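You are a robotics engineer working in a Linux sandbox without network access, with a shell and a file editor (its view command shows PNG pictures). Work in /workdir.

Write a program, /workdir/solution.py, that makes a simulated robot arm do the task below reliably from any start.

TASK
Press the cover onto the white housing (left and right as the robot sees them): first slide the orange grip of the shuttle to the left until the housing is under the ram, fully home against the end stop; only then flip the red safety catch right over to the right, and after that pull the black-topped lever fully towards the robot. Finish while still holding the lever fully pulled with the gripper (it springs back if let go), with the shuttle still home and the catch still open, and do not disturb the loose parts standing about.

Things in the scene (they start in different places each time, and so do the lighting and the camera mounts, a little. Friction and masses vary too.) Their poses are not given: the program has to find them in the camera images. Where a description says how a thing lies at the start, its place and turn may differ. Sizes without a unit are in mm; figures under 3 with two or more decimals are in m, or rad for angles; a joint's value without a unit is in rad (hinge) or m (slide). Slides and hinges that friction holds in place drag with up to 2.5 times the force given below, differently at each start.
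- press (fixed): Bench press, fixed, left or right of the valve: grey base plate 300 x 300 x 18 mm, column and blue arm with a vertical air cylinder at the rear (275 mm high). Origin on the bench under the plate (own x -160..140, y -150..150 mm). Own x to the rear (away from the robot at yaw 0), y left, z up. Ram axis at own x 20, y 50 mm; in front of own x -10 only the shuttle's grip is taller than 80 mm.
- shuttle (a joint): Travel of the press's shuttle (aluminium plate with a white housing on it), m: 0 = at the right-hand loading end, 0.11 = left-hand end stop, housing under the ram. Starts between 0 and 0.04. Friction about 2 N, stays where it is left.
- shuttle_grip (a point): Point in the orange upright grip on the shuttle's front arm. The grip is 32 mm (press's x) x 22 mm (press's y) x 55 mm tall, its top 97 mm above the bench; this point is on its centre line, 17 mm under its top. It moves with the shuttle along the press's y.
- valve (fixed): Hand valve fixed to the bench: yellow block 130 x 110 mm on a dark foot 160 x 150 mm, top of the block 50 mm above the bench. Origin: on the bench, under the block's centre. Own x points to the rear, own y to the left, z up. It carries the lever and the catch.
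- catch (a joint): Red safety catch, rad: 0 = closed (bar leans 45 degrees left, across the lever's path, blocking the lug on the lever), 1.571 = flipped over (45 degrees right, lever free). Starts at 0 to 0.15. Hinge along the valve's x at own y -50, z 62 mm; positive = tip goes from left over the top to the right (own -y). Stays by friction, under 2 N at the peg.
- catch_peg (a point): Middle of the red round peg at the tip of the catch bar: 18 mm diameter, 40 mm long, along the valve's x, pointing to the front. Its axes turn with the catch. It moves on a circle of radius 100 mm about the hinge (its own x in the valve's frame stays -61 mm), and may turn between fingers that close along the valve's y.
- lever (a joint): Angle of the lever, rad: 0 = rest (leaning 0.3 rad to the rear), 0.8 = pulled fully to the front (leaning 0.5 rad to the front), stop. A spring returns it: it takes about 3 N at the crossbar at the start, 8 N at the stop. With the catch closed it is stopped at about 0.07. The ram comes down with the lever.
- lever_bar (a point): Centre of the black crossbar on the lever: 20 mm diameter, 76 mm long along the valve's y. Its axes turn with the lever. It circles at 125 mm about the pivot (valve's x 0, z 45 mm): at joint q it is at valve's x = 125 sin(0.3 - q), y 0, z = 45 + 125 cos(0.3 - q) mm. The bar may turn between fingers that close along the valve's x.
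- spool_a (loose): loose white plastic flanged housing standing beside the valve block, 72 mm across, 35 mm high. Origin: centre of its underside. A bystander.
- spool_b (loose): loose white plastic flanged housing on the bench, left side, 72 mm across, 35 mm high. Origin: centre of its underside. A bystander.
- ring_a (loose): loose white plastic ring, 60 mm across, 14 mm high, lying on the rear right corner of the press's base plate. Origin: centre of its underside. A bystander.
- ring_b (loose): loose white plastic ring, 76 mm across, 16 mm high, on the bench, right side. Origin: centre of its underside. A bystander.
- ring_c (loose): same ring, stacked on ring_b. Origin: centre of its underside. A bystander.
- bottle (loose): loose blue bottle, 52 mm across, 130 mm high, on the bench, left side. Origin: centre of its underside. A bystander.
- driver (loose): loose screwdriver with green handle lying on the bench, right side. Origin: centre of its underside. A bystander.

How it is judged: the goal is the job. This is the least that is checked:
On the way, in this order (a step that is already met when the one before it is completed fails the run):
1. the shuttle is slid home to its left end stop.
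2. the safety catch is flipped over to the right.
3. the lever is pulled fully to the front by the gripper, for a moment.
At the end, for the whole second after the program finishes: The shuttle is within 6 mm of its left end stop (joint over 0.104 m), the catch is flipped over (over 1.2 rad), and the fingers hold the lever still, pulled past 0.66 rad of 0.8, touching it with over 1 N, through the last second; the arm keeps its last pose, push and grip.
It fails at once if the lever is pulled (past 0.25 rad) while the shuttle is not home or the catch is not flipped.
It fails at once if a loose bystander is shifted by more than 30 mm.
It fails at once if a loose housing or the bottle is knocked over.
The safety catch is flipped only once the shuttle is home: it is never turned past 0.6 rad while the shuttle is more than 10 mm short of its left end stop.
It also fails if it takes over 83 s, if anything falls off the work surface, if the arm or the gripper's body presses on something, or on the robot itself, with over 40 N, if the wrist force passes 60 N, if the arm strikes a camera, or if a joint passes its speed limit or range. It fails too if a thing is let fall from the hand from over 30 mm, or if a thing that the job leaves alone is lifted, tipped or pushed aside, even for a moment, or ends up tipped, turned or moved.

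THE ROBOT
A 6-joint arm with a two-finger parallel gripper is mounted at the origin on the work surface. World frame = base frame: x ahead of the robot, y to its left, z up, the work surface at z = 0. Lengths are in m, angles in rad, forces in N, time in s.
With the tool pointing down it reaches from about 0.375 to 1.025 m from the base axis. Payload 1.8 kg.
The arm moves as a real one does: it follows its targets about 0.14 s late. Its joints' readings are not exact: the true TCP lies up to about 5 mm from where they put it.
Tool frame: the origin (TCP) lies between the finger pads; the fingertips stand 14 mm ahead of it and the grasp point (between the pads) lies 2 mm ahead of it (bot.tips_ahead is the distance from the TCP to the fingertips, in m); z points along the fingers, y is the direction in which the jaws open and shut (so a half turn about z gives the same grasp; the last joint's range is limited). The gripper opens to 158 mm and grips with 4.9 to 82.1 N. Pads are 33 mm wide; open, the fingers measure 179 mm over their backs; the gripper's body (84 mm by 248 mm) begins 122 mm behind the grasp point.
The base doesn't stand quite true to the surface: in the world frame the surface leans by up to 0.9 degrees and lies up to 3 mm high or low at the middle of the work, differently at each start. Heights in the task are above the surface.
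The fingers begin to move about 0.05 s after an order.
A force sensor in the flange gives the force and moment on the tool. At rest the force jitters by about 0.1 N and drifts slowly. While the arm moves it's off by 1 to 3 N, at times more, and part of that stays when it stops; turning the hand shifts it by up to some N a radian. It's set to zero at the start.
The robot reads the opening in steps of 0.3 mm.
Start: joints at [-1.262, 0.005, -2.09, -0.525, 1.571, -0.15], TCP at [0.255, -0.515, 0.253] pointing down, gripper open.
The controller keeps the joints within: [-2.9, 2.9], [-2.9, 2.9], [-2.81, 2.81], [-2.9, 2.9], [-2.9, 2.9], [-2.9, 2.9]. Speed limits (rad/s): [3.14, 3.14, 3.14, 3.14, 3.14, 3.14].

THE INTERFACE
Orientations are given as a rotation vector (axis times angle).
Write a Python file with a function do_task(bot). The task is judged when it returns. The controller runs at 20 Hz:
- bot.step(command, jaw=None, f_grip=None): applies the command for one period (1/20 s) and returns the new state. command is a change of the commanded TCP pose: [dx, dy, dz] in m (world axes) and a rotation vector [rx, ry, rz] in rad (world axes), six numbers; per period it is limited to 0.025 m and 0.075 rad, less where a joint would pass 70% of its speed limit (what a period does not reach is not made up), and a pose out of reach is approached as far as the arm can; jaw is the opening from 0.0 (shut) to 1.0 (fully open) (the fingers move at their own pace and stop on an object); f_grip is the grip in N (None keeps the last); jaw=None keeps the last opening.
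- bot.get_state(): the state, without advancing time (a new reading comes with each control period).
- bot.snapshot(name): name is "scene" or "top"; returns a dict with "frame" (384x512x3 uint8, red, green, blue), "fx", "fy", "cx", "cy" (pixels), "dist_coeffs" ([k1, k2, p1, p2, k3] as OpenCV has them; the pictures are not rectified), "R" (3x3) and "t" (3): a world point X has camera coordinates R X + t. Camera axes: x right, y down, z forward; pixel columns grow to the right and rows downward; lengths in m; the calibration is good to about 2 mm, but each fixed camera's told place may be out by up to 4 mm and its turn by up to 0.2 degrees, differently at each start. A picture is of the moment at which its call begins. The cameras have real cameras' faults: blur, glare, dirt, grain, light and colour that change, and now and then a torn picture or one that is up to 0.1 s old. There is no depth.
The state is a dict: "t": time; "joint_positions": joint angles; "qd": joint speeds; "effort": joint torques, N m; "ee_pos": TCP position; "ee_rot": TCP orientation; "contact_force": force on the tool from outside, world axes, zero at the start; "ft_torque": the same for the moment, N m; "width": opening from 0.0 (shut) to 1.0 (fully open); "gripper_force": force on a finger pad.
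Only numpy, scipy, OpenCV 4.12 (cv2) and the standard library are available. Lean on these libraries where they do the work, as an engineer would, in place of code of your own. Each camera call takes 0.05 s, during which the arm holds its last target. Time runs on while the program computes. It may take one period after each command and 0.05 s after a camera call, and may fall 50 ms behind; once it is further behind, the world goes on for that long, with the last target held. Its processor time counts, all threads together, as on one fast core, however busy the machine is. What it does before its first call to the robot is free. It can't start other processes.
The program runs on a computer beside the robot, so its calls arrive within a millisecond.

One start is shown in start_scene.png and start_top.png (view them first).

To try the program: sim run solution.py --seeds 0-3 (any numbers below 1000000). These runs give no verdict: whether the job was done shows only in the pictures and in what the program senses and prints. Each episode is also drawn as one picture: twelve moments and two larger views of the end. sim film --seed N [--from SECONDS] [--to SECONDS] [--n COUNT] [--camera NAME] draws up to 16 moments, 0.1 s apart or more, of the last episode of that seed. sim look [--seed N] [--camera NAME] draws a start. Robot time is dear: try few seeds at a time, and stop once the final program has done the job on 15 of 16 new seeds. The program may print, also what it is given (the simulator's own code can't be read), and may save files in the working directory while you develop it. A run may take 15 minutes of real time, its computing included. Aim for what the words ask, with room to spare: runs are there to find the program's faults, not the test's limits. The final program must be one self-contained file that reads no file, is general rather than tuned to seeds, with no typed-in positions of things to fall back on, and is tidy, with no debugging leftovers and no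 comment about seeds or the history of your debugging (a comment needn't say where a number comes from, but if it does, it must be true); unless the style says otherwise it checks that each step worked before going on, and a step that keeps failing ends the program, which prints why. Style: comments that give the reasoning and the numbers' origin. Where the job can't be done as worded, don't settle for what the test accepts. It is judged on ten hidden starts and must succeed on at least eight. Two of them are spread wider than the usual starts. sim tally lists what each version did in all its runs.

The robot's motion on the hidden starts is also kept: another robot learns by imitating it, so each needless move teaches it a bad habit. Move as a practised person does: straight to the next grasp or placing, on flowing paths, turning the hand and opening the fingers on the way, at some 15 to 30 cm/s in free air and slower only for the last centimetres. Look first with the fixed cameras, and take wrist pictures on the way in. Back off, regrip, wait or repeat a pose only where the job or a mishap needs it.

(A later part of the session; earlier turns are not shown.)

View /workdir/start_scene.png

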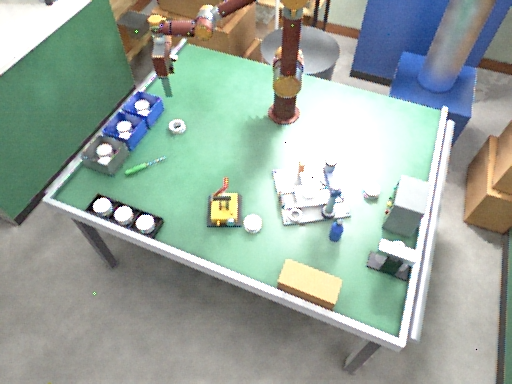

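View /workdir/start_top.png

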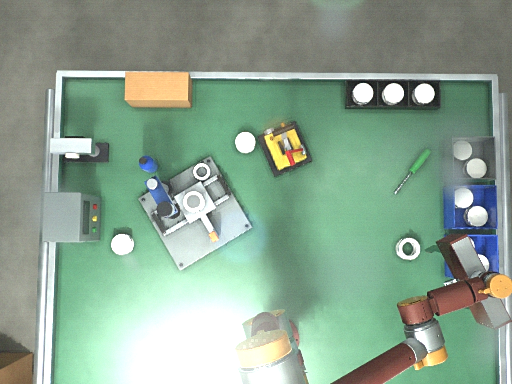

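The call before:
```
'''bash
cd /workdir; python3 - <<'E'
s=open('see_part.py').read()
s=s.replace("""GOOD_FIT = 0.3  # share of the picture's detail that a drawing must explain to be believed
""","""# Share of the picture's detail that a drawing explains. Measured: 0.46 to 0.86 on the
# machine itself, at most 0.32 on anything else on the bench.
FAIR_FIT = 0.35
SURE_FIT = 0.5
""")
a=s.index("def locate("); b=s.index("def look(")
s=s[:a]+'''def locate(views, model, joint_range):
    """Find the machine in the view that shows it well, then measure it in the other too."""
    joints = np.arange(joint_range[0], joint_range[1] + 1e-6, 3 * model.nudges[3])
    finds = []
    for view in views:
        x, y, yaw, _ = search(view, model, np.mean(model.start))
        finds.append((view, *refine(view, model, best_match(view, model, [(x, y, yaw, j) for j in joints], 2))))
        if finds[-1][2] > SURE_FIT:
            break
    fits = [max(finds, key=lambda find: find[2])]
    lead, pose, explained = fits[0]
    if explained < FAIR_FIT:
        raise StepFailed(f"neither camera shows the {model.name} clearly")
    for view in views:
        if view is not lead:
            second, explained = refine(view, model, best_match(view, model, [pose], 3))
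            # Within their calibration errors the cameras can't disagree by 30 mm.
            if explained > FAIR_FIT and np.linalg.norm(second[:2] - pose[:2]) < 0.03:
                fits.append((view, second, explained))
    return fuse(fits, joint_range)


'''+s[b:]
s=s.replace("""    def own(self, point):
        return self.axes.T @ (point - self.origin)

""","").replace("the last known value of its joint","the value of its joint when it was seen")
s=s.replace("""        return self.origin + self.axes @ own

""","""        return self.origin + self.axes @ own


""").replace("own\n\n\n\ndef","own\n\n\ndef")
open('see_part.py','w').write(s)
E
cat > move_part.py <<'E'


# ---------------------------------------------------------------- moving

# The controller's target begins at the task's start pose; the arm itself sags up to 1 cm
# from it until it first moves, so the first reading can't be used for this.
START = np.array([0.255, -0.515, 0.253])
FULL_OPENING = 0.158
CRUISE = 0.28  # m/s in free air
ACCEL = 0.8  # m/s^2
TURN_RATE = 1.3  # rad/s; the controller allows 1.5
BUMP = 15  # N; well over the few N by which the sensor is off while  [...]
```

```text
seed 0: ran (25.88 s, 0.53 s of it while the program computed)
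  peaks (forces smoothed over 0.04 s; joint_speed as a share of its limit): {'wrist_N': 21.42, 'joint_speed': 0.27}
  printed:
    shuttle's grip t=5.8 start 5  stop err -4.9  pos-track [ 1.  -5.   0.4]  F [ -2.6 -15.6  14.7] w 22.4
    catch's peg t=11.1 start 16  stop err 12.4  pos-track [  1.   -6.7 -11.2]  F [-3.1 12.  13. ] w 17.0
    Trying again: the catch's peg met no end stop.
    catch's peg t=17.8 start 157  stop err 14.6  pos-track [  2.9  -8.  -13.6]  F [-0.3 12.5 15.3] w 17.0
    Trying again: the catch's peg met no end stop.
    catch's peg t=24.6 start 157  stop err 14.8  pos-track [  3.   -8.2 -13.7]  F [ 0.5 12.9 16.1] w 17.0
    Stopped after 3 attempts: the catch's peg met no end stop.
seed 0 drawn, picture: /workdir/pics/film_18_0.png
1 run
 4.03 travel  v 92 [ 419.5  249.7  114.4] e [ 2.0 -6.5 26.6] F [-10.8  -2.1  -1.2] w61.9 g0.0 tilt [ 0.1  0.0] q3 -2.45 q6 0.45
 4.18 travel  v 58 [ 419.9  249.9   98.8] e [ 2.4 -6.3 21.2] F [-9.9 -3.8 -2.1] w61.9 g0.0 tilt [ 0.1  0.1] q3 -2.46 q6 0.44
 4.33 travel  v 20 [ 420.4  250.1   88.5] e [ 2.9 -6.2 15.8] F [-10.6  -2.7  -2.1] w61.9 g0.0 tilt [ 0.2  0.1] q3 -2.47 q6 0.44
 4.38 grasp   v  0 [ 420.0  250.0   86.0] e [ 2.5 -6.3 13.2] F [-11.2  -2.6  -2.3] w61.9 g0.0 tilt [ 0.1  0.0] q3 -2.47 q6 0.44
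 4.43 grasp   v  0 [ 419.8  249.9   84.1] e [ 2.3 -6.3 11.4] F [-10.4  -2.1  -2.1] w55.5 g0.0 tilt [ 0.1  0.0] q3 -2.47 q6 0.44
 4.48 grasp   v  0 [ 419.8  249.8   83.2] e [ 2.2 -6.4 10.4] F [-10.0  -2.6  -1.7] w43.4 g0.0 tilt [ 0.0  0.0] q3 -2.47 q6 0.44
 4.53 grasp   v  0 [ 420.0  248.1   82.5] e [ 2.5 -8.1  9.8] F [-11.0  -7.7  -0.4] w29.4 g1.7 tilt [ 0.1 -0.3] q3 -2.47 q6 0.44
 4.58 grasp   v  4 [ 420.1  248.5   82.3] e [ 2.6 -7.5  9.6] F [-11.1  -6.2   0.8] w22.1 g8.2 tilt [ 0.1 -0.1] q3 -2.47 q6 0.44
 4.63 grasp   v  1 [ 420.1  249.1   82.4] e [ 2.7 -6.9  9.6] F [-7.7 -3.2 -4.5] w22.1 g8.0 tilt [ 0.1 -0.2] q3 -2.47 q6 0.44
 4.68 drive   v 40 [ 420.2  249.1   82.3] e [ 2.5 -8.9  9.6] F [-11.9  -5.6   1.1] w22.1 g7.9 tilt [ 0.1 -0.1] q3 -2.47 q6 0.44
 4.73 drive   v 80 [ 420.2  249.1   82.3] e [  2.2 -12.8   9.5] F [-12.2  -6.9   3.9] w22.1 g8.0 tilt [ 0.2 -0.2] q3 -2.47 q6 0.44
 4.78 drive   v120 [ 420.2  249.9   82.3] e [  1.8 -18.0   9.4] F [-11.1  -8.1   5.7] w22.1 g8.0 tilt [ 0.2 -0.2] q3 -2.47 q6 0.44
 4.83 drive   v150 [ 420.4  252.3   82.3] e [  1.4 -23.1   9.3] F [-9.7 -9.1  7.2] w22.1 g8.0 tilt [ 0.3 -0.3] q3 -2.47 q6 0.45
 4.88 drive   v150 [ 420.8  257.0   82.3] e [  1.2 -25.8   9.2] F [-9.2 -8.9  6.2] w22.1 g8.0 tilt [ 0.3 -0.2] q3 -2.46 q6 0.46
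 4.93 drive   v150 [ 421.3  263.2   82.4] e [  1.0 -27.1   9.1] F [-9.5 -6.4  3.9] w22.1 g8.0 tilt [ 0.4 -0.2] q3 -2.45 q6 0.47
 4.98 drive   v150 [ 421.9  270.0   82.5] e [  1.0 -27.9   9.1] F [-9.4 -8.2  4.4] w22.1 g8.0 tilt [ 0.4 -0.1] q3 -2.44 q6 0.48
 5.03 drive   v150 [ 422.5  277.3   82.5] e [  1.0 -28.0   9.0] F [-9.5 -8.2  3.9] w22.1 g8.0 tilt [ 0.4 -0.1] q3 -2.43 q6 0.49
 5.08 drive   v150 [ 423.2  285.1   82.6] e [  1.0 -27.7   9.0] F [-10.1  -7.2   2.5] w22.1 g7.9 tilt [ 0.3 -0.1] q3 -2.42 q6 0.51
 5.13 drive   v150 [ 423.8  292.8   82.6] e [  1.1 -27.4   9.0] F [-11.8  -7.9   2.4] w22.1 g7.9 tilt [ 0.3 -0.1] q3 -2.41 q6 0.52
 5.18 drive   v150 [ 424.5  300.6   82.7] e [  1.1 -27.1   9.0] F [-10.4  -9.3   3.3] w22.1 g7.9 tilt [ 0.2 -0.1] q3 -2.40 q6 0.53
 5.23 drive   v150 [ 425.1  308.3   82.8] e [  1.2 -26.9   9.1] F [-9.1 -8.3  4.0] w22.1 g7.9 tilt [ 0.2 -0.0] q3 -2.38 q6 0.54
 5.28 drive   v128 [ 425.8  315.9   82.8] e [  1.3 -25.6   9.0] F [-8.7 -7.9  3.5] w22.1 g7.9 tilt [ 0.2 -0.0] q3 -2.37 q6 0.56
 5.33 drive   v106 [ 426.4  323.4   82.9] e [  1.5 -23.5   9.0] F [-9.2 -6.7  3.2] w22.1 g7.9 tilt [ 0.2 -0.0] q3 -2.36 q6 0.57
 5.38 drive   v 84 [ 427.0  330.2   83.0] e [  1.7 -20.9   9.0] F [-8.4 -5.7  3.8] w22.1 g7.9 tilt [ 0.2 -0.0] q3 -2.35 q6 0.58
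 5.43 drive   v 61 [ 427.5  336.0   83.0] e [  1.9 -18.0   9.0] F [-8.0 -6.8  2.9] w22.1 g7.9 tilt [ 0.1 -0.0] q3 -2.34 q6 0.59
 5.48 drive   v 35 [ 427.9  340.8   83.1] e [  2.1 -15.0   8.9] F [-7.6 -6.8  2.7] w22.1 g7.9 tilt [ 0.1 -0.0] q3 -2.33 q6 0.60
 5.53 drive   v 25 [ 428.2  344.5   83.1] e [  2.3 -12.6   8.9] F [-6.5 -6.6  2.4] w22.1 g7.9 tilt [ 0.1 -0.0] q3 -2.32 q6 0.60
 5.58 drive   v 25 [ 428.4  347.0   83.1] e [  2.4 -11.3   8.9] F [-6.9 -6.5  2.5] w22.1 g7.9 tilt [ 0.1 -0.1] q3 -2.32 q6 0.60
 5.63 drive   v 25 [ 428.5  348.8   83.1] e [  2.4 -10.8   8.8] F [-6.8 -6.3  1.9] w22.1 g8.0 tilt [ 0.1 -0.1] q3 -2.31 q6 0.61
 5.68 drive   v 25 [ 428.6  349.9   83.1] e [  2.3 -10.9   8.7] F [ -9.4 -10.3   8.4] w22.1 g8.0 tilt [ 0.1 -0.2] q3 -2.31 q6 0.61
 5.73 drive   v 25 [ 428.6  349.9   83.0] e [  2.2 -12.1   8.4] F [-12.0 -14.9  13.8] w22.1 g7.9 tilt [ 0.1 -0.3] q3 -2.31 q6 0.61
 5.78 drive   v 26 [ 428.7  350.0   82.8] e [  2.1 -13.3   7.8] F [-12.9 -17.1  13.7] w22.1 g7.9 tilt [ 0.1 -0.5] q3 -2.31 q6 0.61
 5.83 drive   v 50 [ 428.7  350.0   82.5] e [  2.4 -10.8   7.5] F [-12.8 -18.1  12.8] w22.4 g7.8 tilt [ 0.1 -0.7] q3 -2.31 q6 0.62
 5.88 release v  0 [ 428.7  350.0   82.4] e [  2.4 -10.7   7.4] F [-11.9 -17.9  12.0] w22.4 g7.7 tilt [ 0.1 -0.7] q3 -2.31 q6 0.62
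 5.93 release v  0 [ 427.7  353.3   82.3] e [ 1.3 -7.5  7.4] F [-4.0 -5.1 -0.8] w29.1 g1.5 tilt [-0.2 -0.1] q3 -2.31 q6 0.62
 5.98 travel  v 28 [ 423.7  357.4   81.9] e [-2.6 -3.4  5.5] F [-11.8   0.2  -0.9] w40.9 g0.0 tilt [-0.6  0.4] q3 -2.31 q6 0.62
 6.13 travel  v139 [ 423.2  355.2   82.1] e [-3.1 -5.6 -8.9] F [-10.9  -2.9  -3.6] w57.3 g0.0 tilt [-0.8  0.0] q3 -2.30 q6 0.62
 6.28 travel  v260 [ 424.0  354.9   99.7] e [ -2.3  -5.9 -24.2] F [-11.5  -2.8  -2.5] w57.9 g0.0 tilt [-0.7 -0.1] q3 -2.29 q6 0.62
 6.43 travel  v271 [ 424.2  355.0  133.6] e [ -3.1   3.0 -30.4] F [-10.6  -2.8  -3.5] w57.9 g0.0 tilt [-0.6 -0.0] q3 -2.27 q6 0.62
 6.58 travel  v280 [ 425.9  345.7  172.8] e [ -4.9  23.8 -18.5] F [-11.2  -2.3  -1.1] w57.9 g0.0 tilt [-0.3  0.2] q3 -2.25 q6 0.61
 6.73 travel  v280 [ 431.6  316.9  200.8] e [-3.7 35.0 -2.1] F [-10.2  -2.5  -0.2] w57.9 g0.0 tilt [-0.0  0.3] q3 -2.25 q6 0.56
 6.88 travel  v280 [ 437.2  277.8  213.3] e [-2.9 37.4  7.6] F [-8.5 -2.4  1.1] w57.9 g0.0 tilt [ 0.1  0.4] q3 -2.27 q6 0.50
 7.03 travel  v280 [ 442.0  236.1  215.8] e [-2.9 37.5 10.2] F [-8.5 -3.7 -0.8] w57.9 g0.0 tilt [ 0.1  0.3] q3 -2.31 q6 0.44
 7.18 travel  v280 [ 447.0  194.3  215.9] e [-2.7 37.4 10.3] F [-10.3  -0.8  -0.6] w57.9 g0.0 tilt [ 0.0  0.3] q3 -2.33 q6 0.37
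 7.33 travel  v280 [ 452.3  152.6  216.1] e [-2.1 37.4 10.4] F [-8.9 -2.4 -1.9] w57.9 g0.0 tilt [ 0.1  0.3] q3 -2.35 q6 0.30
 7.48 travel  v280 [ 457.6  110.8  216.2] e [-1.6 37.3 10.5] F [-9.4 -0.6 -1.7] w57.9 g0.0 tilt [ 0.1  0.3] q3 -2.37 q6 0.23
 7.63 travel  v280 [ 462.9   69.1  216.2] e [-1.0 37.3 11.0] F [-10.1  -1.4  -2.2] w57.9 g0.0 tilt [ 0.1  0.3] q3 -2.37 q6 0.16
 7.78 travel  v280 [ 467.2   27.4  216.0] e [-1.6 37.1 14.8] F [-8.8 -0.3 -1.8] w57.9 g0.0 tilt [ 0.2  0.3] q3 -2.37 q6 0.08
 7.93 travel  v245 [470.3 -13.3 210.2] e [-2.7 34.2 21.0] F [-9.7  1.5 -0.4] w57.9 g0.0 tilt [-0.0  0.3] q3 -2.37 q6 0.00
 8.08 travel  v155 [477.1 -48.6 199.4] e [  2.1  15.6  30.8] F [-8.2 -2.0  0.1] w57.9 g0.0 tilt [ 0.3  0.2] q3 -2.37 q6 -0.06
 8.23 travel  v 99 [477.9 -63.3 178.6] e [  2.9   1.6  27.4] F [-9.2 -2.7 -0.6] w57.9 g0.0 tilt [ 0.1  0.3] q3 -2.39 q6 -0.08
 8.38 travel  v 64 [477.9 -65.5 161.8] e [ 2.9 -0.6 21.8] F [-9.8 -1.8 -0.9] w57.9 g0.0 tilt [-0.0  0.3] q3 -2.41 q6 -0.09
 8.53 travel  v 23 [478.3 -67.1 150.9] e [ 3.3 -2.2 16.7] F [-8.6 -0.7 -2.1] w57.9 g0.0 tilt [ 0.1  0.2] q3 -2.43 q6 -0.09
 8.63 grasp   v  0 [477.6 -68.3 145.7] e [ 2.5 -3.4 11.9] F [-8.9 -2.6 -2.9] w57.9 g0.0 tilt [-0.0  0.1] q3 -2.43 q6 -0.09
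 8.68 grasp   v  0 [477.3 -69.0 144.3] e [ 2.3 -4.1 10.6] F [-9.3 -1.9 -2.4] w51.5 g0.0 tilt [-0.0  0.1] q3 -2.43 q6 -0.09
 8.73 grasp   v  0 [477.4 -69.6 143.7] e [ 2.3 -4.7 10.0] F [-8.2 -1.4 -1.3] w39.4 g0.0 tilt [-0.0  0.1] q3 -2.43 q6 -0.09
 8.78 grasp   v  0 [477.5 -70.2 143.6] e [ 2.5 -5.2  9.8] F [-6.2  0.6 -3.0] w25.5 g1.9 tilt [ 0.0  0.0] q3 -2.43 q6 -0.09
 8.83 grasp   v  0 [477.1 -71.4 143.3] e [ 2.0 -6.5  9.5] F [-10.9  -2.7  -0.0] w17.9 g7.4 tilt [-0.0 -0.1] q3 -2.43 q6 -0.09
 8.88 grasp   v  0 [477.1 -71.3 143.3] e [ 2.1 -6.4  9.5] F [-9.8 -1.4 -1.3] w17.9 g8.0 tilt [-0.0 -0.1] q3 -2.43 q6 -0.09
 8.93 drive   v 40 [477.1 -71.3 143.2] e [ 2.5 -4.8  8.3] F [-11.7  -0.7   1.0] w17.9 g8.0 tilt [ 0.0 -0.0] q3 -2.43 q6 -0.09
 8.98 drive   v 80 [477.1 -71.3 143.2] e [ 3.3 -1.6  6.1] F [-10.9  -0.2   0.8] w17.9 g8.0 tilt [ 0.0  0.0] q3 -2.43 q6 -0.09
 9.03 drive   v120 [477.2 -71.4 143.1] e [ 4.6  3.4  2.9] F [-12.1   2.5   3.5] w17.9 g8.0 tilt [ 0.1  0.2] q3 -2.43 q6 -0.09
 9.08 drive   v150 [476.9 -72.0 143.6] e [ 5.9  9.2 -0.0] F [-10.5   5.0   2.1] w17.9 g8.0 tilt [ 0.2  0.5] q3 -2.44 q6 -0.10
 9.13 drive   v149 [476.3 -74.4 145.6] e [ 7.0 13.5 -1.0] F [-8.4  6.8  4.7] w17.9 g8.0 tilt [ 0.3  0.8] q3 -2.43 q6 -0.11
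 9.18 drive   v149 [475.5 -77.6 148.3] e [ 7.9 17.0 -0.8] F [-9.1  8.9  8.2] w17.9 g8.0 tilt [ 0.4  1.0] q3 -2.43 q6 -0.12
 9.23 drive   v148 [474.5 -82.5 151.3] e [  8.6  19.1   0.2] F [-10.8  11.4   9.5] w17.9 g8.0 tilt [ 0.5  1.1] q3 -2.43 q6 -0.13
 9.28 drive   v147 [473.2 -90.5 154.6] e [  9.1  18.1   1.9] F [-10.7   7.4  11.4] w17.9 g8.0 tilt [ 0.5  0.8] q3 -2.43 q6 -0.15
 9.33 drive   v147 [471.6 -98.3 157.1] e [  9.3  17.2   3.5] F [-10.6   5.9  10.0] w17.9 g8.0 tilt [ 0.5  0.7] q3 -2.43 q6 -0.16
 9.38 drive   v148 [ 469.7 -105.6  159.0] e [  9.3  17.1   4.9] F [-10.8   4.9   9.6] w17.9 g8.0 tilt [ 0.5  0.6] q3 -2.42 q6 -0.17
 9.43 drive   v148 [ 467.6 -114.0  160.4] e [  9.0  15.9   6.4] F [-9.2  3.1  7.4] w17.9 g8.0 tilt [ 0.5  0.4] q3 -2.42 q6 -0.19
 9.48 drive   v149 [ 465.6 -121.7  160.9] e [  8.8  15.4   7.8] F [-6.5  0.4  3.1] w17.9 g8.0 tilt [ 0.4  0.3] q3 -2.42 q6 -0.20
 9.53 drive   v149 [ 463.8 -128.8  161.0] e [  8.6  15.4   9.4] F [-4.6  0.5  0.7] w17.9 g8.0 tilt [ 0.4  0.3] q3 -2.42 q6 -0.22
 9.58 drive   v150 [ 461.7 -136.0  160.9] e [  8.2  15.2  11.4] F [-4.1 -0.4  0.4] w17.9 g8.0 tilt [ 0.4  0.3] q3 -2.42 q6 -0.24
 9.63 drive   v150 [ 459.9 -143.0  160.9] e [  8.0  15.0  14.0] F [-3.1 -0.5  1.5] w17.9 g8.0 tilt [ 0.4  0.3] q3 -2.42 q6 -0.25
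 9.68 drive   v150 [ 457.7 -150.4  159.5] e [  7.3  14.3  15.8] F [-3.0 -0.8  1.8] w17.9 g8.0 tilt [ 0.3  0.2] q3 -2.42 q6 -0.27
 9.73 drive   v144 [ 455.5 -158.2  157.4] e [  6.5  12.6  17.0] F [-5.1 -0.9  0.7] w17.9 g8.0 tilt [ 0.2  0.1] q3 -2.42 q6 -0.28
 9.78 drive   v123 [ 453.7 -165.4  154.6] e [  5.9  10.4  17.6] F [-7.0 -0.4  0.5] w17.9 g8.0 tilt [ 0.1  0.1] q3 -2.42 q6 -0.29
 9.83 drive   v101 [ 452.0 -172.1  151.4] e [  5.2   7.6  17.4] F [-8.3  0.4  0.5] w17.9 g8.0 tilt [-0.0  0.1] q3 -2.42 q6 -0.31
 9.88 drive   v 78 [ 450.6 -178.3  148.1] e [  4.4   4.5  16.6] F [-10.8  -0.9  -0.3] w17.9 g8.0 tilt [-0.1  0.0] q3 -2.42 q6 -0.32
 9.93 drive   v 55 [ 449.4 -183.1  145.0] e [  3.7   1.7  15.2] F [-11.3   0.3  -0.7] w17.9 g8.0 tilt [-0.1  0.0] q3 -2.42 q6 -0.33
 9.98 drive   v 28 [ 448.4 -186.7  142.2] e [ 3.1 -1.0 13.4] F [-10.9   0.2  -1.0] w17.9 g8.0 tilt [-0.1  0.0] q3 -2.43 q6 -0.33
10.03 drive   v 25 [ 447.8 -189.4  140.0] e [ 2.6 -2.7 12.0] F [-9.6  1.2 -1.6] w17.9 g8.0 tilt [-0.1  0.0] q3 -2.43 q6 -0.34
10.08 drive   v 25 [ 447.3 -191.1  138.5] e [ 2.4 -3.6 11.4] F [-9.3  1.0 -0.2] w17.9 g8.0 tilt [-0.1  0.0] q3 -2.43 q6 -0.34
10.13 drive   v 25 [ 447.1 -192.3  137.4] e [ 2.3 -3.9 11.1] F [-8.7  0.7 -0.7] w17.9 g8.0 tilt [-0.1  0.0] q3 -2.43 q6 -0.35
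10.18 drive   v 25 [ 446.8 -193.4  136.5] e [ 2.3 -4.1 11.1] F [-9.7  0.7 -0.4] w17.9 g8.0 tilt [-0.1 -0.0] q3 -2.43 q6 -0.35
10.23 drive   v 25 [ 446.6 -194.3  135.6] e [ 2.3 -4.1 11.1] F [-10.6   0.5  -0.1] w17.9 g8.0 tilt [-0.1 -0.0] q3 -2.43 q6 -0.35
10.28 drive   v 25 [ 446.4 -195.1  134.8] e [ 2.2 -4.2 11.2] F [-10.0  -0.1  -0.2] w17.9 g8.0 tilt [-0.1 -0.0] q3 -2.43 q6 -0.35
10.33 drive   v 25 [ 446.2 -196.0  133.9] e [ 2.2 -4.2 11.2] F [-9.8  0.2 -0.3] w17.9 g8.0 tilt [-0.1 -0.0] q3 -2.43 q6 -0.35
10.38 drive   v 25 [ 445.9 -196.9  133.0] e [ 2.2 -4.3 11.3] F [-10.8   0.4  -0.0] w17.9 g8.0 tilt [-0.1 -0.1] q3 -2.43 q6 -0.36
10.43 drive   v 25 [ 445.7 -197.7  132.1] e [ 2.2 -4.3 11.3] F [-10.1   0.4  -0.1] w17.9 g8.0 tilt [-0.1 -0.1] q3 -2.43 q6 -0.36
10.48 drive   v 25 [ 445.5 -198.6  131.2] e [ 2.2 -4.4 11.3] F [-10.1   0.7   0.1] w17.9 g8.0 tilt [-0.1 -0.1] q3 -2.43 q6 -0.36
10.53 drive   v 25 [ 445.3 -199.5  130.3] e [ 2.1 -4.5 11.3] F [-10.6   0.2   0.2] w17.9 g8.0 tilt [-0.1 -0.1] q3 -2.43 q6 -0.36
10.58 drive   v 25 [ 445.1 -200.3  129.3] e [ 2.1 -4.6 11.4] F [-10.8   0.1   0.5] w17.9 g8.0 tilt [-0.1 -0.1] q3 -2.44 q6 -0.36
10.63 drive   v 25 [ 444.9 -201.2  128.4] e [ 2.1 -4.6 11.4] F [-10.1  -0.7   0.6] w17.9 g8.0 tilt [-0.1 -0.1] q3 -2.44 q6 -0.36
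10.68 drive   v 25 [ 444.7 -202.0  127.4] e [ 2.1 -4.7 11.4] F [-10.1   0.0   1.0] w17.9 g8.0 tilt [-0.1 -0.1] q3 -2.44 q6 -0.37
10.73 drive   v 25 [ 444.9 -202.4  126.9] e [ 2.5 -4.4 11.9] F [-17.2   5.2  11.0] w17.9 g8.0 tilt [ 0.0 -0.0] q3 -2.44 q6 -0.37
10.78 drive   v 25 [ 445.3 -202.5  126.3] e [ 3.3 -3.8 12.2] F [-17.1   5.7  11.8] w17.9 g8.0 tilt [ 0.1  0.0] q3 -2.44 q6 -0.37
10.83 drive   v 25 [ 445.8 -202.7  125.5] e [ 4.2 -3.2 12.3] F [-15.2   6.3  11.2] w17.9 g8.0 tilt [ 0.2  0.1] q3 -2.44 q6 -0.37
10.88 drive   v 25 [ 446.2 -202.8  124.7] e [ 5.0 -2.6 12.6] F [-13.6   7.2  10.5] w17.6 g7.5 tilt [ 0.3  0.2] q3 -2.44 q6 -0.37
10.93 drive   v 25 [ 446.6 -202.8  123.8] e [ 5.6 -1.9 12.7] F [-11.4   6.8   7.5] w17.3 g7.1 tilt [ 0.4  0.3] q3 -2.44 q6 -0.37
10.98 drive   v 25 [ 446.8 -202.9  123.0] e [ 6.1 -1.4 12.9] F [-11.8   8.9  10.5] w17.0 g7.7 tilt [ 0.5  0.4] q3 -2.44 q6 -0.38
11.03 drive   v 25 [ 447.2 -203.0  122.3] e [ 6.6 -0.8 13.2] F [-12.3   9.8  12.1] w17.0 g8.0 tilt [ 0.6  0.5] q3 -2.44 q6 -0.38
11.08 drive   v 25 [ 447.5 -203.1  121.3] e [ 7.2 -0.2 13.4] F [-11.7  10.3  11.2] w17.0 g8.0 tilt [ 0.7  0.6] q3 -2.44 q6 -0.38
11.13 withdraw v 89 [ 447.7 -203.1  120.4] e [ 4.7 -3.2 10.5] F [-11.4  10.7  12.2] w17.0 g8.0 tilt [ 0.8  0.7] q3 -2.44 q6 -0.38
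11.18 withdraw v 43 [ 446.3 -205.7  119.5] e [ 1.8 -7.2  9.0] F [-5.8  2.1 -1.9] w23.7 g1.3 tilt [ 0.5  0.3] q3 -2.44 q6 -0.38
11.23 withdraw v 12 [ 443.2 -209.3  118.6] e [ -1.4 -10.3   8.3] F [-11.6  -4.6  -1.6] w35.5 g0.0 tilt [-0.0 -0.2] q3 -2.44 q6 -0.38
11.28 withdraw v 53 [ 444.0 -207.0  118.1] e [ 1.0 -5.9  8.2] F [-8.6  0.3 -2.5] w49.4 g0.0 tilt [ 0.1  0.0] q3 -2.44 q6 -0.38
11.33 withdraw v 14 [ 443.9 -207.7  118.3] e [ 1.3 -6.7  9.0] F [-10.0  -1.3  -1.8] w57.6 g0.0 tilt [ 0.0 -0.1] q3 -2.44 q6 -0.38
11.38 withdraw v  8 [ 443.7 -208.8  118.3] e [ 1.3 -7.5  9.2] F [-9.9 -3.8 -1.2] w60.3 g0.0 tilt [ 0.0 -0.1] q3 -2.44 q6 -0.38
11.43 withdraw v 15 [ 443.9 -207.1  117.7] e [ 1.7 -5.1  8.7] F [-7.9  0.1 -2.7] w61.6 g0.0 tilt [ 0.0  0.0] q3 -2.44 q6 -0.38
11.48 withdraw v 12 [ 443.3 -207.8  117.4] e [ 1.1 -6.2  8.7] F [-9.6 -1.8 -3.3] w61.9 g0.0 tilt [-0.1 -0.0] q3 -2.44 q6 -0.38
< truncated lines 124-137 >
...q3 -2.11 q6 -1.00
13.63 travel  v 22 [ 257.8 -510.9  251.8] e [ 4.5 -2.0  8.2] F [-9.3 -2.4 -2.4] w61.9 g0.0 tilt [-0.0 -0.0] q3 -2.10 q6 -1.02
13.68 withdraw v  0 [ 256.6 -512.8  252.1] e [ 3.3 -3.8  8.4] F [-8.5 -1.6 -1.6] w61.9 g0.0 tilt [-0.0 -0.0] q3 -2.09 q6 -1.02
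13.73 withdraw v  0 [ 255.8 -514.0  252.2] e [ 2.6 -5.0  8.5] F [-8.4 -1.5 -1.5] w61.9 g0.0 tilt [-0.0 -0.0] q3 -2.09 q6 -1.02
13.78 withdraw v  0 [ 255.4 -514.6  252.3] e [ 2.2 -5.7  8.6] F [-8.6 -1.2 -1.5] w61.9 g0.0 tilt [-0.0 -0.0] q3 -2.09 q6 -1.02
13.83 withdraw v  0 [ 255.4 -514.8  252.3] e [ 2.2 -5.8  8.7] F [-8.8 -1.5 -1.8] w61.9 g0.0 tilt [-0.0  0.0] q3 -2.09 q6 -1.02
14.42 travel  v100 [ 255.3 -515.2  252.5] e [ -2.6 -14.0   9.8] F [-8.8 -0.6 -1.3] w58.5 g0.0 tilt [ 0.0  0.0] q3 -2.09 q6 -1.02
14.57 travel  v220 [ 258.9 -507.2  250.6] e [-12.8 -29.1  10.6] F [-9.6 -4.1 -0.7] w57.9 g0.0 tilt [-0.1  0.2] q3 -2.10 q6 -1.01
14.72 travel  v280 [ 274.3 -479.7  246.4] e [-18.2 -36.5  10.6] F [-9.5 -3.5 -1.6] w57.9 g0.0 tilt [-0.2  0.4] q3 -2.14 q6 -0.97
14.87 travel  v280 [ 295.7 -445.5  243.4] e [-18.3 -38.2  11.8] F [-10.1  -3.1  -3.6] w57.9 g0.0 tilt [-0.1  0.3] q3 -2.19 q6 -0.91
15.02 travel  v280 [ 317.2 -409.7  239.4] e [-18.2 -38.3  12.1] F [-10.0  -3.6  -3.4] w57.9 g0.0 tilt [-0.1  0.3] q3 -2.23 q6 -0.84
15.17 travel  v280 [ 338.7 -374.0  235.4] e [-18.1 -38.4  12.3] F [-10.6  -0.2  -1.2] w57.9 g0.0 tilt [-0.1  0.2] q3 -2.26 q6 -0.77
15.32 travel  v280 [ 360.1 -338.2  231.3] e [-18.1 -38.5  12.5] F [-10.4  -1.8  -2.4] w57.9 g0.0 tilt [-0.1  0.2] q3 -2.29 q6 -0.69
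15.47 travel  v280 [ 381.6 -302.5  227.1] e [-18.0 -38.6  13.6] F [-9.3 -1.8 -1.8] w57.9 g0.0 tilt [-0.1  0.2] q3 -2.31 q6 -0.61
15.62 travel  v280 [ 402.9 -267.2  221.9] e [-17.6 -38.2  18.6] F [-6.0 -2.5 -0.9] w57.9 g0.0 tilt [-0.0  0.1] q3 -2.33 q6 -0.52
15.77 travel  v248 [ 424.9 -233.8  213.9] e [-13.3 -34.6  30.6] F [-8.4 -2.1 -0.5] w57.9 g0.0 tilt [ 0.3 -0.2] q3 -2.35 q6 -0.44
15.92 travel  v158 [ 440.7 -206.9  193.1] e [ -3.4 -17.5  34.4] F [-6.4  0.4 -2.5] w57.9 g0.0 tilt [ 0.3 -0.1] q3 -2.37 q6 -0.38
16.07 travel  v101 [ 445.4 -197.2  169.1] e [ 1.2 -8.0 28.2] F [-7.7 -1.7 -1.8] w57.9 g0.0 tilt [ 0.1  0.0] q3 -2.40 q6 -0.35
16.22 travel  v 64 [ 446.2 -196.1  152.0] e [ 2.0 -6.8 22.4] F [-8.9 -1.8 -1.5] w57.9 g0.0 tilt [ 0.1  0.0] q3 -2.42 q6 -0.35
16.37 travel  v 23 [ 446.8 -196.3  140.8] e [ 2.6 -7.0 17.2] F [-9.0 -2.9 -1.5] w57.9 g0.0 tilt [ 0.2 -0.0] q3 -2.43 q6 -0.35
16.47 grasp   v  0 [ 446.3 -195.9  135.4] e [ 2.2 -6.6 12.4] F [-8.9 -1.7 -1.7] w57.9 g0.0 tilt [ 0.1  0.0] q3 -2.43 q6 -0.35
16.52 grasp   v  0 [ 446.2 -195.7  133.9] e [ 2.0 -6.5 10.9] F [-8.7 -1.0 -1.7] w51.5 g0.0 tilt [ 0.0  0.0] q3 -2.43 q6 -0.35
16.57 grasp   v  0 [ 446.3 -195.7  133.2] e [ 2.1 -6.5 10.2] F [-8.4 -1.1 -1.7] w39.4 g0.0 tilt [ 0.1  0.0] q3 -2.43 q6 -0.35
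16.62 grasp   v  0 [ 445.6 -197.9  133.3] e [ 1.4 -8.6 10.3] F [-11.2  -7.5  -0.7] w25.5 g2.3 tilt [-0.1 -0.4] q3 -2.43 q6 -0.35
16.67 grasp   v  7 [ 445.3 -200.8  134.3] e [  1.2 -11.2  11.3] F [-16.0  -6.4   4.0] w17.9 g8.1 tilt [-0.1 -0.7] q3 -2.43 q6 -0.35
16.72 grasp   v  8 [ 445.2 -200.8  134.2] e [  1.2 -10.8  11.2] F [-15.0  -6.0   4.4] w17.9 g8.0 tilt [-0.2 -0.9] q3 -2.43 q6 -0.35
16.77 drive   v 25 [ 445.1 -200.9  134.1] e [  1.3 -10.1  11.9] F [-14.9  -8.0   4.3] w17.9 g8.0 tilt [-0.2 -0.8] q3 -2.43 q6 -0.35
16.82 drive   v 25 [ 445.2 -201.0  134.0] e [ 1.7 -9.2 12.6] F [-15.6  -6.8   5.2] w17.9 g8.0 tilt [-0.2 -0.8] q3 -2.43 q6 -0.35
16.87 drive   v 25 [ 445.1 -201.3  133.7] e [ 2.0 -8.5 13.1] F [-16.6  -6.9   6.5] w17.9 g8.0 tilt [-0.2 -0.9] q3 -2.43 q6 -0.35
16.92 drive   v 26 [ 445.0 -201.8  133.1] e [ 2.3 -8.0 13.3] F [-17.2  -7.7   6.4] w17.9 g8.0 tilt [-0.2 -1.0] q3 -2.43 q6 -0.35
16.97 drive   v 26 [ 445.1 -202.1  132.6] e [ 2.8 -7.4 13.5] F [-19.0  -7.0   9.1] w17.9 g8.0 tilt [-0.2 -1.0] q3 -2.43 q6 -0.35
17.02 drive   v 26 [ 445.5 -202.2  132.2] e [ 3.6 -6.6 13.7] F [-17.7  -5.2  10.4] w17.9 g8.0 tilt [-0.1 -0.9] q3 -2.43 q6 -0.35
17.07 drive   v 26 [ 445.8 -202.4  131.6] e [ 4.4 -5.8 14.0] F [-16.9  -4.1  11.0] w17.9 g8.0 tilt [-0.0 -0.8] q3 -2.43 q6 -0.35
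17.12 drive   v 26 [ 446.1 -202.5  131.1] e [ 5.2 -5.0 14.2] F [-16.2  -1.8  12.3] w17.9 g8.0 tilt [ 0.1 -0.7] q3 -2.44 q6 -0.36
17.17 drive   v 25 [ 446.4 -202.6  130.5] e [ 5.9 -4.2 14.4] F [-15.9  -0.9  12.5] w17.9 g8.0 tilt [ 0.2 -0.6] q3 -2.44 q6 -0.36
17.22 drive   v 25 [ 446.7 -202.8  129.9] e [ 6.5 -3.4 14.6] F [-15.1   0.0  12.0] w17.9 g8.0 tilt [ 0.3 -0.5] q3 -2.44 q6 -0.36
17.27 drive   v 25 [ 447.0 -202.9  129.2] e [ 7.2 -2.7 14.8] F [-14.4   0.8  12.5] w17.9 g8.0 tilt [ 0.4 -0.4] q3 -2.44 q6 -0.36
17.32 drive   v 25 [ 447.3 -202.9  128.5] e [ 7.8 -1.9 15.0] F [-13.9   1.9  12.8] w17.9 g8.0 tilt [ 0.5 -0.3] q3 -2.44 q6 -0.36
17.37 drive   v 25 [ 447.6 -203.0  127.8] e [ 8.4 -1.2 15.1] F [-13.1   2.6  12.9] w17.9 g8.0 tilt [ 0.6 -0.1] q3 -2.44 q6 -0.37
17.42 drive   v 25 [ 447.8 -203.1  127.0] e [ 8.9 -0.5 15.3] F [-12.7   3.6  12.5] w17.9 g8.0 tilt [ 0.7 -0.0] q3 -2.44 q6 -0.37
17.47 drive   v 25 [ 448.0 -203.2  126.1] e [  9.5   0.2  15.4] F [-11.8   3.7  12.9] w17.9 g8.0 tilt [ 0.8  0.1] q3 -2.44 q6 -0.37
17.52 drive   v 25 [ 448.2 -203.2  125.2] e [  9.9   0.9  15.4] F [-10.6   5.3  11.0] w17.6 g7.7 tilt [ 0.8  0.2] q3 -2.44 q6 -0.37
17.57 drive   v 25 [ 448.3 -203.2  124.1] e [ 10.2   1.6  15.3] F [-8.9  6.4  7.8] w17.3 g7.2 tilt [ 0.9  0.3] q3 -2.44 q6 -0.37
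17.62 drive   v 25 [ 448.3 -203.2  122.9] e [ 10.4   2.2  15.2] F [-9.1  7.2 10.7] w17.0 g7.7 tilt [ 0.9  0.4] q3 -2.44 q6 -0.37
17.67 drive   v 25 [ 448.5 -203.3  122.1] e [ 10.7   2.8  15.5] F [-11.0   8.6  13.2] w17.0 g8.0 tilt [ 1.0  0.5] q3 -2.44 q6 -0.38
17.72 drive   v 25 [ 448.6 -203.3  121.0] e [ 11.1   3.4  15.4] F [-10.5  10.7  13.0] w17.0 g8.0 tilt [ 1.1  0.6] q3 -2.44 q6 -0.38
17.77 drive   v 25 [ 448.7 -203.3  119.9] e [ 11.4   4.0  15.4] F [-9.8 10.6 12.9] w17.0 g8.0 tilt [ 1.1  0.7] q3 -2.44 q6 -0.38
17.82 drive   v 25 [ 448.8 -203.3  118.8] e [ 11.7   4.6  15.3] F [-9.0 11.2 13.7] w17.0 g8.0 tilt [ 1.2  0.8] q3 -2.44 q6 -0.38
17.87 withdraw v158 [ 448.9 -203.3  117.6] e [ 6.8 -0.7 11.2] F [-8.2 11.9 13.3] w17.0 g8.0 tilt [ 1.2  0.9] q3 -2.44 q6 -0.38
17.92 withdraw v 76 [ 447.0 -205.7  116.3] e [ 2.3 -5.8  9.0] F [-3.4  3.2  0.2] w23.7 g1.7 tilt [ 0.8  0.5] q3 -2.44 q6 -0.38
17.97 withdraw v  7 [ 443.0 -209.1  114.9] e [-2.0 -9.3  7.7] F [-12.5  -5.8  -1.4] w35.5 g0.0 tilt [ 0.1 -0.1] q3 -2.45 q6 -0.38
18.02 withdraw v 52 [ 444.7 -205.3  114.5] e [ 1.6 -3.9  8.1] F [-8.8  1.2 -3.3] w49.4 g0.0 tilt [ 0.2  0.2] q3 -2.45 q6 -0.37
18.07 withdraw v 25 [ 445.6 -205.4  115.3] e [ 2.6 -5.0  9.5] F [-8.4  1.3 -0.7] w57.6 g0.0 tilt [ 0.3  0.1] q3 -2.45 q6 -0.37
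18.12 withdraw v 14 [ 445.4 -207.3  115.5] e [ 1.9 -7.5  9.7] F [-8.9 -3.6 -1.3] w60.3 g0.0 tilt [ 0.2 -0.1] q3 -2.44 q6 -0.37
18.17 withdraw v 15 [ 445.6 -205.8  115.0] e [ 2.1 -5.3  9.0] F [-8.0 -0.4 -2.4] w61.6 g0.0 tilt [ 0.2  0.1] q3 -2.44 q6 -0.37
18.22 withdraw v  9 [ 444.8 -205.7  114.3] e [ 1.1 -5.6  8.5] F [-9.9 -2.3 -2.3] w61.9 g0.0 tilt [ 0.1  0.1] q3 -2.44 q6 -0.37
18.32 travel  v 52 [ 445.1 -206.0  114.5] e [ 1.4 -5.9  4.7] F [-8.3 -1.6 -1.5] w61.9 g0.0 tilt [ 0.0  0.1] q3 -2.44 q6 -0.37
18.47 travel  v180 [ 442.9 -204.9  117.5] e [ -0.9  -4.8 -13.3] F [-8.8 -0.9 -4.6] w61.9 g0.0 tilt [-0.5  0.4] q3 -2.44 q6 -0.37
18.62 travel  v239 [ 443.7 -205.5  140.8] e [  2.1  -2.1 -25.0] F [-9.6  0.4 -2.9] w61.9 g0.0 tilt [-0.4  0.3] q3 -2.41 q6 -0.37
18.77 travel  v280 [ 442.7 -210.2  174.9] e [ 14.8  15.6 -19.1] F [-7.9 -0.3 -0.4] w61.9 g0.0 tilt [-0.1  0.2] q3 -2.38 q6 -0.38
18.92 travel  v280 [ 429.5 -233.2  202.0] e [22.0 25.8 -7.5] F [-7.4  0.0 -0.5] w61.9 g0.0 tilt [ 0.0  0.1] q3 -2.35 q6 -0.44
19.07 travel  v280 [ 409.5 -265.3  216.7] e [23.7 28.8 -0.4] F [-11.1  -1.8  -1.5] w61.9 g0.0 tilt [-0.0  0.1] q3 -2.33 q6 -0.51
19.22 travel  v280 [ 388.0 -300.0  224.0] e [ 24.1  29.6   2.4] F [-9.7 -0.8  0.5] w61.9 g0.0 tilt [-0.1  0.2] q3 -2.31 q6 -0.60
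19.37 travel  v280 [ 366.8 -335.8  231.4] e [ 24.8  29.3   5.5] F [-8.4 -1.6 -2.9] w61.9 g0.0 tilt [ 0.1 -0.1] q3 -2.29 q6 -0.68
19.52 travel  v280 [ 344.8 -371.3  235.8] e [ 24.8  29.4   5.5] F [-8.4 -1.7 -0.5] w61.9 g0.0 tilt [ 0.1 -0.1] q3 -2.26 q6 -0.75
19.67 travel  v280 [ 323.3 -407.0  240.2] e [ 25.2  29.2   5.5] F [-8.9 -0.5 -3.2] w61.9 g0.0 tilt [ 0.1 -0.1] q3 -2.23 q6 -0.83
19.82 travel  v205 [ 301.8 -442.3  244.4] e [ 22.4  24.2   6.0] F [-10.1  -3.0  -0.8] w61.9 g0.0 tilt [ 0.0 -0.1] q3 -2.19 q6 -0.89
19.97 travel  v131 [ 284.2 -471.0  247.7] e [ 16.8  15.0   6.9] F [-9.0 -3.3 -0.9] w61.9 g0.0 tilt [ 0.0 -0.1] q3 -2.15 q6 -0.94
20.12 travel  v 83 [ 271.4 -491.0  249.8] e [ 11.6   7.4   7.4] F [-8.7 -2.3 -1.7] w61.9 g0.0 tilt [ 0.0 -0.0] q3 -2.13 q6 -0.98
20.27 travel  v 53 [ 262.6 -504.2  251.1] e [ 7.7  2.1  7.7] F [-8.6 -2.6 -1.6] w61.9 g0.0 tilt [ 0.0  0.0] q3 -2.11 q6 -1.00
20.42 travel  v  5 [ 257.2 -512.1  252.0] e [ 3.9 -3.2  8.3] F [-8.4 -1.6 -1.7] w61.9 g0.0 tilt [-0.0  0.0] q3 -2.10 q6 -1.01
20.47 withdraw v  0 [ 256.3 -513.6  252.1] e [ 3.0 -4.6  8.5] F [-8.6 -1.9 -1.8] w61.9 g0.0 tilt [-0.0  0.0] q3 -2.09 q6 -1.01
20.52 withdraw v  0 [ 255.7 -514.3  252.2] e [ 2.4 -5.4  8.6] F [-8.8 -1.7 -1.6] w61.9 g0.0 tilt [-0.0  0.0] q3 -2.09 q6 -1.02
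20.57 withdraw v  0 [ 255.5 -514.7  252.3] e [ 2.2 -5.8  8.6] F [-8.1 -1.4 -1.9] w61.9 g0.0 tilt [ 0.0  0.0] q3 -2.09 q6 -1.02
20.62 withdraw v  0 [ 255.4 -514.8  252.3] e [ 2.1 -5.9  8.7] F [-7.9 -1.1 -2.0] w61.9 g0.0 tilt [ 0.0  0.0] q3 -2.09 q6 -1.02
21.13 travel  v 52 [ 255.3 -515.2  252.5] e [-0.0 -9.7  9.2] F [-8.2 -1.1 -1.9] w59.4 g0.0 tilt [ 0.0  0.0] q3 -2.09 q6 -1.02
21.28 travel  v180 [ 255.8 -513.2  252.0] e [-10.3 -25.6  10.9] F [-10.3  -2.3  -0.7] w57.9 g0.0 tilt [-0.1 -0.0] q3 -2.09 q6 -1.01
21.43 travel  v280 [ 267.5 -490.0  247.3] e [-17.9 -34.9  10.1] F [-10.8  -2.1  -1.8] w57.9 g0.0 tilt [-0.2  0.4] q3 -2.13 q6 -0.98
21.58 travel  v280 [ 288.2 -457.5  244.7] e [-18.6 -38.2  11.7] F [-10.5  -1.0  -1.6] w57.9 g0.0 tilt [-0.2  0.3] q3 -2.17 q6 -0.92
21.73 travel  v280 [ 309.8 -421.8  240.7] e [-18.5 -38.4  12.0] F [-8.4 -0.7 -1.3] w57.9 g0.0 tilt [-0.2  0.2] q3 -2.22 q6 -0.86
21.88 travel  v280 [ 331.3 -386.1  236.7] e [-18.4 -38.6  12.3] F [-8.5 -1.9 -0.8] w57.9 g0.0 tilt [-0.2  0.2] q3 -2.25 q6 -0.79
22.03 travel  v280 [ 352.7 -350.3  232.6] e [-18.3 -38.7  12.4] F [-10.0  -0.9  -0.3] w57.9 g0.0 tilt [-0.2  0.2] q3 -2.28 q6 -0.71
22.18 travel  v280 [ 374.2 -314.6  228.5] e [-18.3 -38.8  12.9] F [-8.6 -1.5 -3.2] w57.9 g0.0 tilt [-0.2  0.1] q3 -2.31 q6 -0.63
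22.33 travel  v280 [ 395.8 -279.2  223.8] e [-17.8 -38.8  16.3] F [-7.0 -0.6 -0.6] w57.9 g0.0 tilt [-0.1  0.1] q3 -2.32 q6 -0.55
22.48 travel  v278 [ 417.8 -244.9  218.2] e [-15.4 -37.5  26.9] F [-10.1  -2.3   0.3] w57.9 g0.0 tilt [ 0.2 -0.2] q3 -2.34 q6 -0.46
22.63 travel  v184 [ 436.4 -214.3  201.1] e [ -7.0 -23.9  34.5] F [-9.9 -1.9 -0.4] w57.9 g0.0 tilt [ 0.3 -0.2] q3 -2.36 q6 -0.39
22.78 travel  v118 [ 444.6 -199.1  176.7] e [  0.3 -10.0  30.7] F [-8.7 -1.3 -2.9] w57.9 g0.0 tilt [ 0.2 -0.1] q3 -2.39 q6 -0.36
22.93 travel  v 75 [ 445.9 -196.4  156.9] e [ 1.6 -7.3 24.1] F [-9.8  0.4 -1.7] w57.9 g0.0 tilt [ 0.1 -0.1] q3 -2.41 q6 -0.35
23.08 travel  v 42 [ 446.4 -196.5  144.2] e [ 2.2 -7.4 19.5] F [-9.5 -1.6 -0.9] w57.9 g0.0 tilt [ 0.1 -0.1] q3 -2.42 q6 -0.35
23.23 grasp   v  0 [ 446.1 -196.1  135.4] e [ 1.9 -7.0 12.4] F [-9.3 -0.9 -1.2] w57.9 g0.0 tilt [ 0.0 -0.1] q3 -2.43 q6 -0.35
23.28 grasp   v  0 [ 446.0 -196.0  133.9] e [ 1.8 -6.9 10.9] F [-9.4 -1.8 -1.9] w51.5 g0.0 tilt [-0.0 -0.0] q3 -2.43 q6 -0.35
23.33 grasp   v  0 [ 446.1 -196.0  133.2] e [ 1.9 -6.8 10.2] F [-8.7 -1.1 -1.6] w39.4 g0.0 tilt [ 0.0 -0.0] q3 -2.43 q6 -0.35
23.38 grasp   v  0 [ 445.5 -198.0  133.3] e [ 1.3 -8.8 10.3] F [-11.1  -8.7  -0.8] w25.5 g1.2 tilt [-0.2 -0.5] q3 -2.43 q6 -0.35
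23.43 grasp   v 10 [ 445.1 -200.9  134.2] e [  1.0 -11.3  11.2] F [-16.1  -6.4   4.2] w17.9 g8.2 tilt [-0.2 -0.7] q3 -2.43 q6 -0.35
23.48 grasp   v  7 [ 445.0 -200.8  134.2] e [  1.0 -10.9  11.1] F [-14.4  -6.4   5.0] w17.9 g8.0 tilt [-0.2 -0.9] q3 -2.43 q6 -0.35
23.53 drive   v 25 [ 444.9 -200.9  134.0] e [  1.1 -10.1  11.9] F [-14.5  -7.0   4.5] w17.9 g8.0 tilt [-0.2 -0.9] q3 -2.43 q6 -0.35
23.58 drive   v 25 [ 445.0 -201.0  134.0] e [ 1.5 -9.2 12.6] F [-15.3  -6.7   5.7] w17.9 g8.0 tilt [-0.2 -0.9] q3 -2.43 q6 -0.35
23.63 drive   v 25 [ 445.0 -201.3  133.6] e [ 1.9 -8.6 13.0] F [-17.0  -7.0   6.6] w17.9 g8.0 tilt [-0.2 -0.9] q3 -2.43 q6 -0.35
23.68 drive   v 26 [ 444.9 -201.8  133.0] e [ 2.1 -8.1 13.2] F [-19.1  -7.3   7.5] w17.9 g8.0 tilt [-0.3 -1.0] q3 -2.43 q6 -0.35
23.73 drive   v 26 [ 445.0 -202.1  132.6] e [ 2.7 -7.5 13.4] F [-18.8  -6.4   9.5] w17.9 g8.0 tilt [-0.2 -1.0] q3 -2.43 q6 -0.35
23.78 drive   v 26 [ 445.4 -202.2  132.1] e [ 3.6 -6.6 13.7] F [-17.1  -4.6  10.4] w17.9 g8.0 tilt [-0.1 -0.9] q3 -2.43 q6 -0.35
23.83 drive   v 26 [ 445.8 -202.4  131.5] e [ 4.3 -5.8 13.9] F [-16.2  -3.6  10.3] w17.9 g8.0 tilt [-0.0 -0.8] q3 -2.43 q6 -0.35
23.88 drive   v 25 [ 446.1 -202.5  131.0] e [ 5.0 -5.0 14.2] F [-16.1  -2.0  10.8] w17.9 g8.0 tilt [ 0.1 -0.7] q3 -2.44 q6 -0.36
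23.93 drive   v 25 [ 446.4 -202.6  130.4] e [ 5.7 -4.3 14.4] F [-15.0  -0.6  11.1] w17.9 g8.0 tilt [ 0.2 -0.6] q3 -2.44 q6 -0.36
23.98 drive   v 25 [ 446.7 -202.7  129.8] e [ 6.4 -3.5 14.6] F [-15.0   0.2  12.1] w17.9 g8.0 tilt [ 0.3 -0.5] q3 -2.44 q6 -0.36
24.03 drive   v 25 [ 447.0 -202.8  129.1] e [ 7.0 -2.8 14.8] F [-14.5   1.1  11.9] w17.9 g8.0 tilt [ 0.4 -0.4] q3 -2.44 q6 -0.36
24.08 drive   v 25 [ 447.3 -202.9  128.4] e [ 7.6 -2.0 15.0] F [-13.5   2.0  12.2] w17.9 g8.0 tilt [ 0.5 -0.3] q3 -2.44 q6 -0.36
24.13 drive   v 25 [ 447.5 -203.0  127.6] e [ 8.2 -1.3 15.1] F [-12.7   3.4  13.0] w17.9 g8.0 tilt [ 0.6 -0.2] q3 -2.44 q6 -0.37
24.18 drive   v 25 [ 447.8 -203.1  126.8] e [ 8.7 -0.6 15.3] F [-12.4   4.1  13.7] w17.9 g8.0 tilt [ 0.7 -0.1] q3 -2.44 q6 -0.37
24.23 drive   v 25 [ 448.0 -203.2  126.0] e [  9.2   0.1  15.3] F [-11.0   5.1  13.5] w17.9 g8.0 tilt [ 0.7  0.1] q3 -2.44 q6 -0.37
24.28 drive   v 25 [ 448.2 -203.2  125.0] e [  9.7   0.7  15.4] F [-9.6  5.6 12.2] w17.6 g7.7 tilt [ 0.8  0.2] q3 -2.44 q6 -0.37
24.33 drive   v 25 [ 448.3 -203.2  123.9] e [  9.9   1.4  15.3] F [-8.4  4.6 10.2] w17.3 g7.1 tilt [ 0.9  0.3] q3 -2.44 q6 -0.37
24.38 drive   v 25 [ 448.4 -203.2  122.8] e [ 10.2   2.1  15.2] F [-9.9  6.9 12.9] w17.0 g7.9 tilt [ 0.9  0.4] q3 -2.44 q6 -0.37
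24.43 drive   v 25 [ 448.6 -203.3  121.9] e [ 10.5   2.6  15.4] F [-10.1   8.0  14.4] w17.0 g8.0 tilt [ 1.0  0.5] q3 -2.44 q6 -0.38
24.48 drive   v 25 [ 448.7 -203.3  120.8] e [ 10.9   3.3  15.4] F [-10.2   9.5  13.0] w17.0 g8.0 tilt [ 1.0  0.6] q3 -2.44 q6 -0.38
24.53 drive   v 25 [ 448.8 -203.3  119.7] e [ 11.2   3.9  15.4] F [-9.5 10.2 14.1] w17.0 g8.0 tilt [ 1.1  0.7] q3 -2.44 q6 -0.38
24.58 drive   v 25 [ 448.9 -203.4  118.6] e [ 11.5   4.4  15.3] F [-8.5 11.6 14.4] w17.0 g8.0 tilt [ 1.1  0.7] q3 -2.44 q6 -0.38
```

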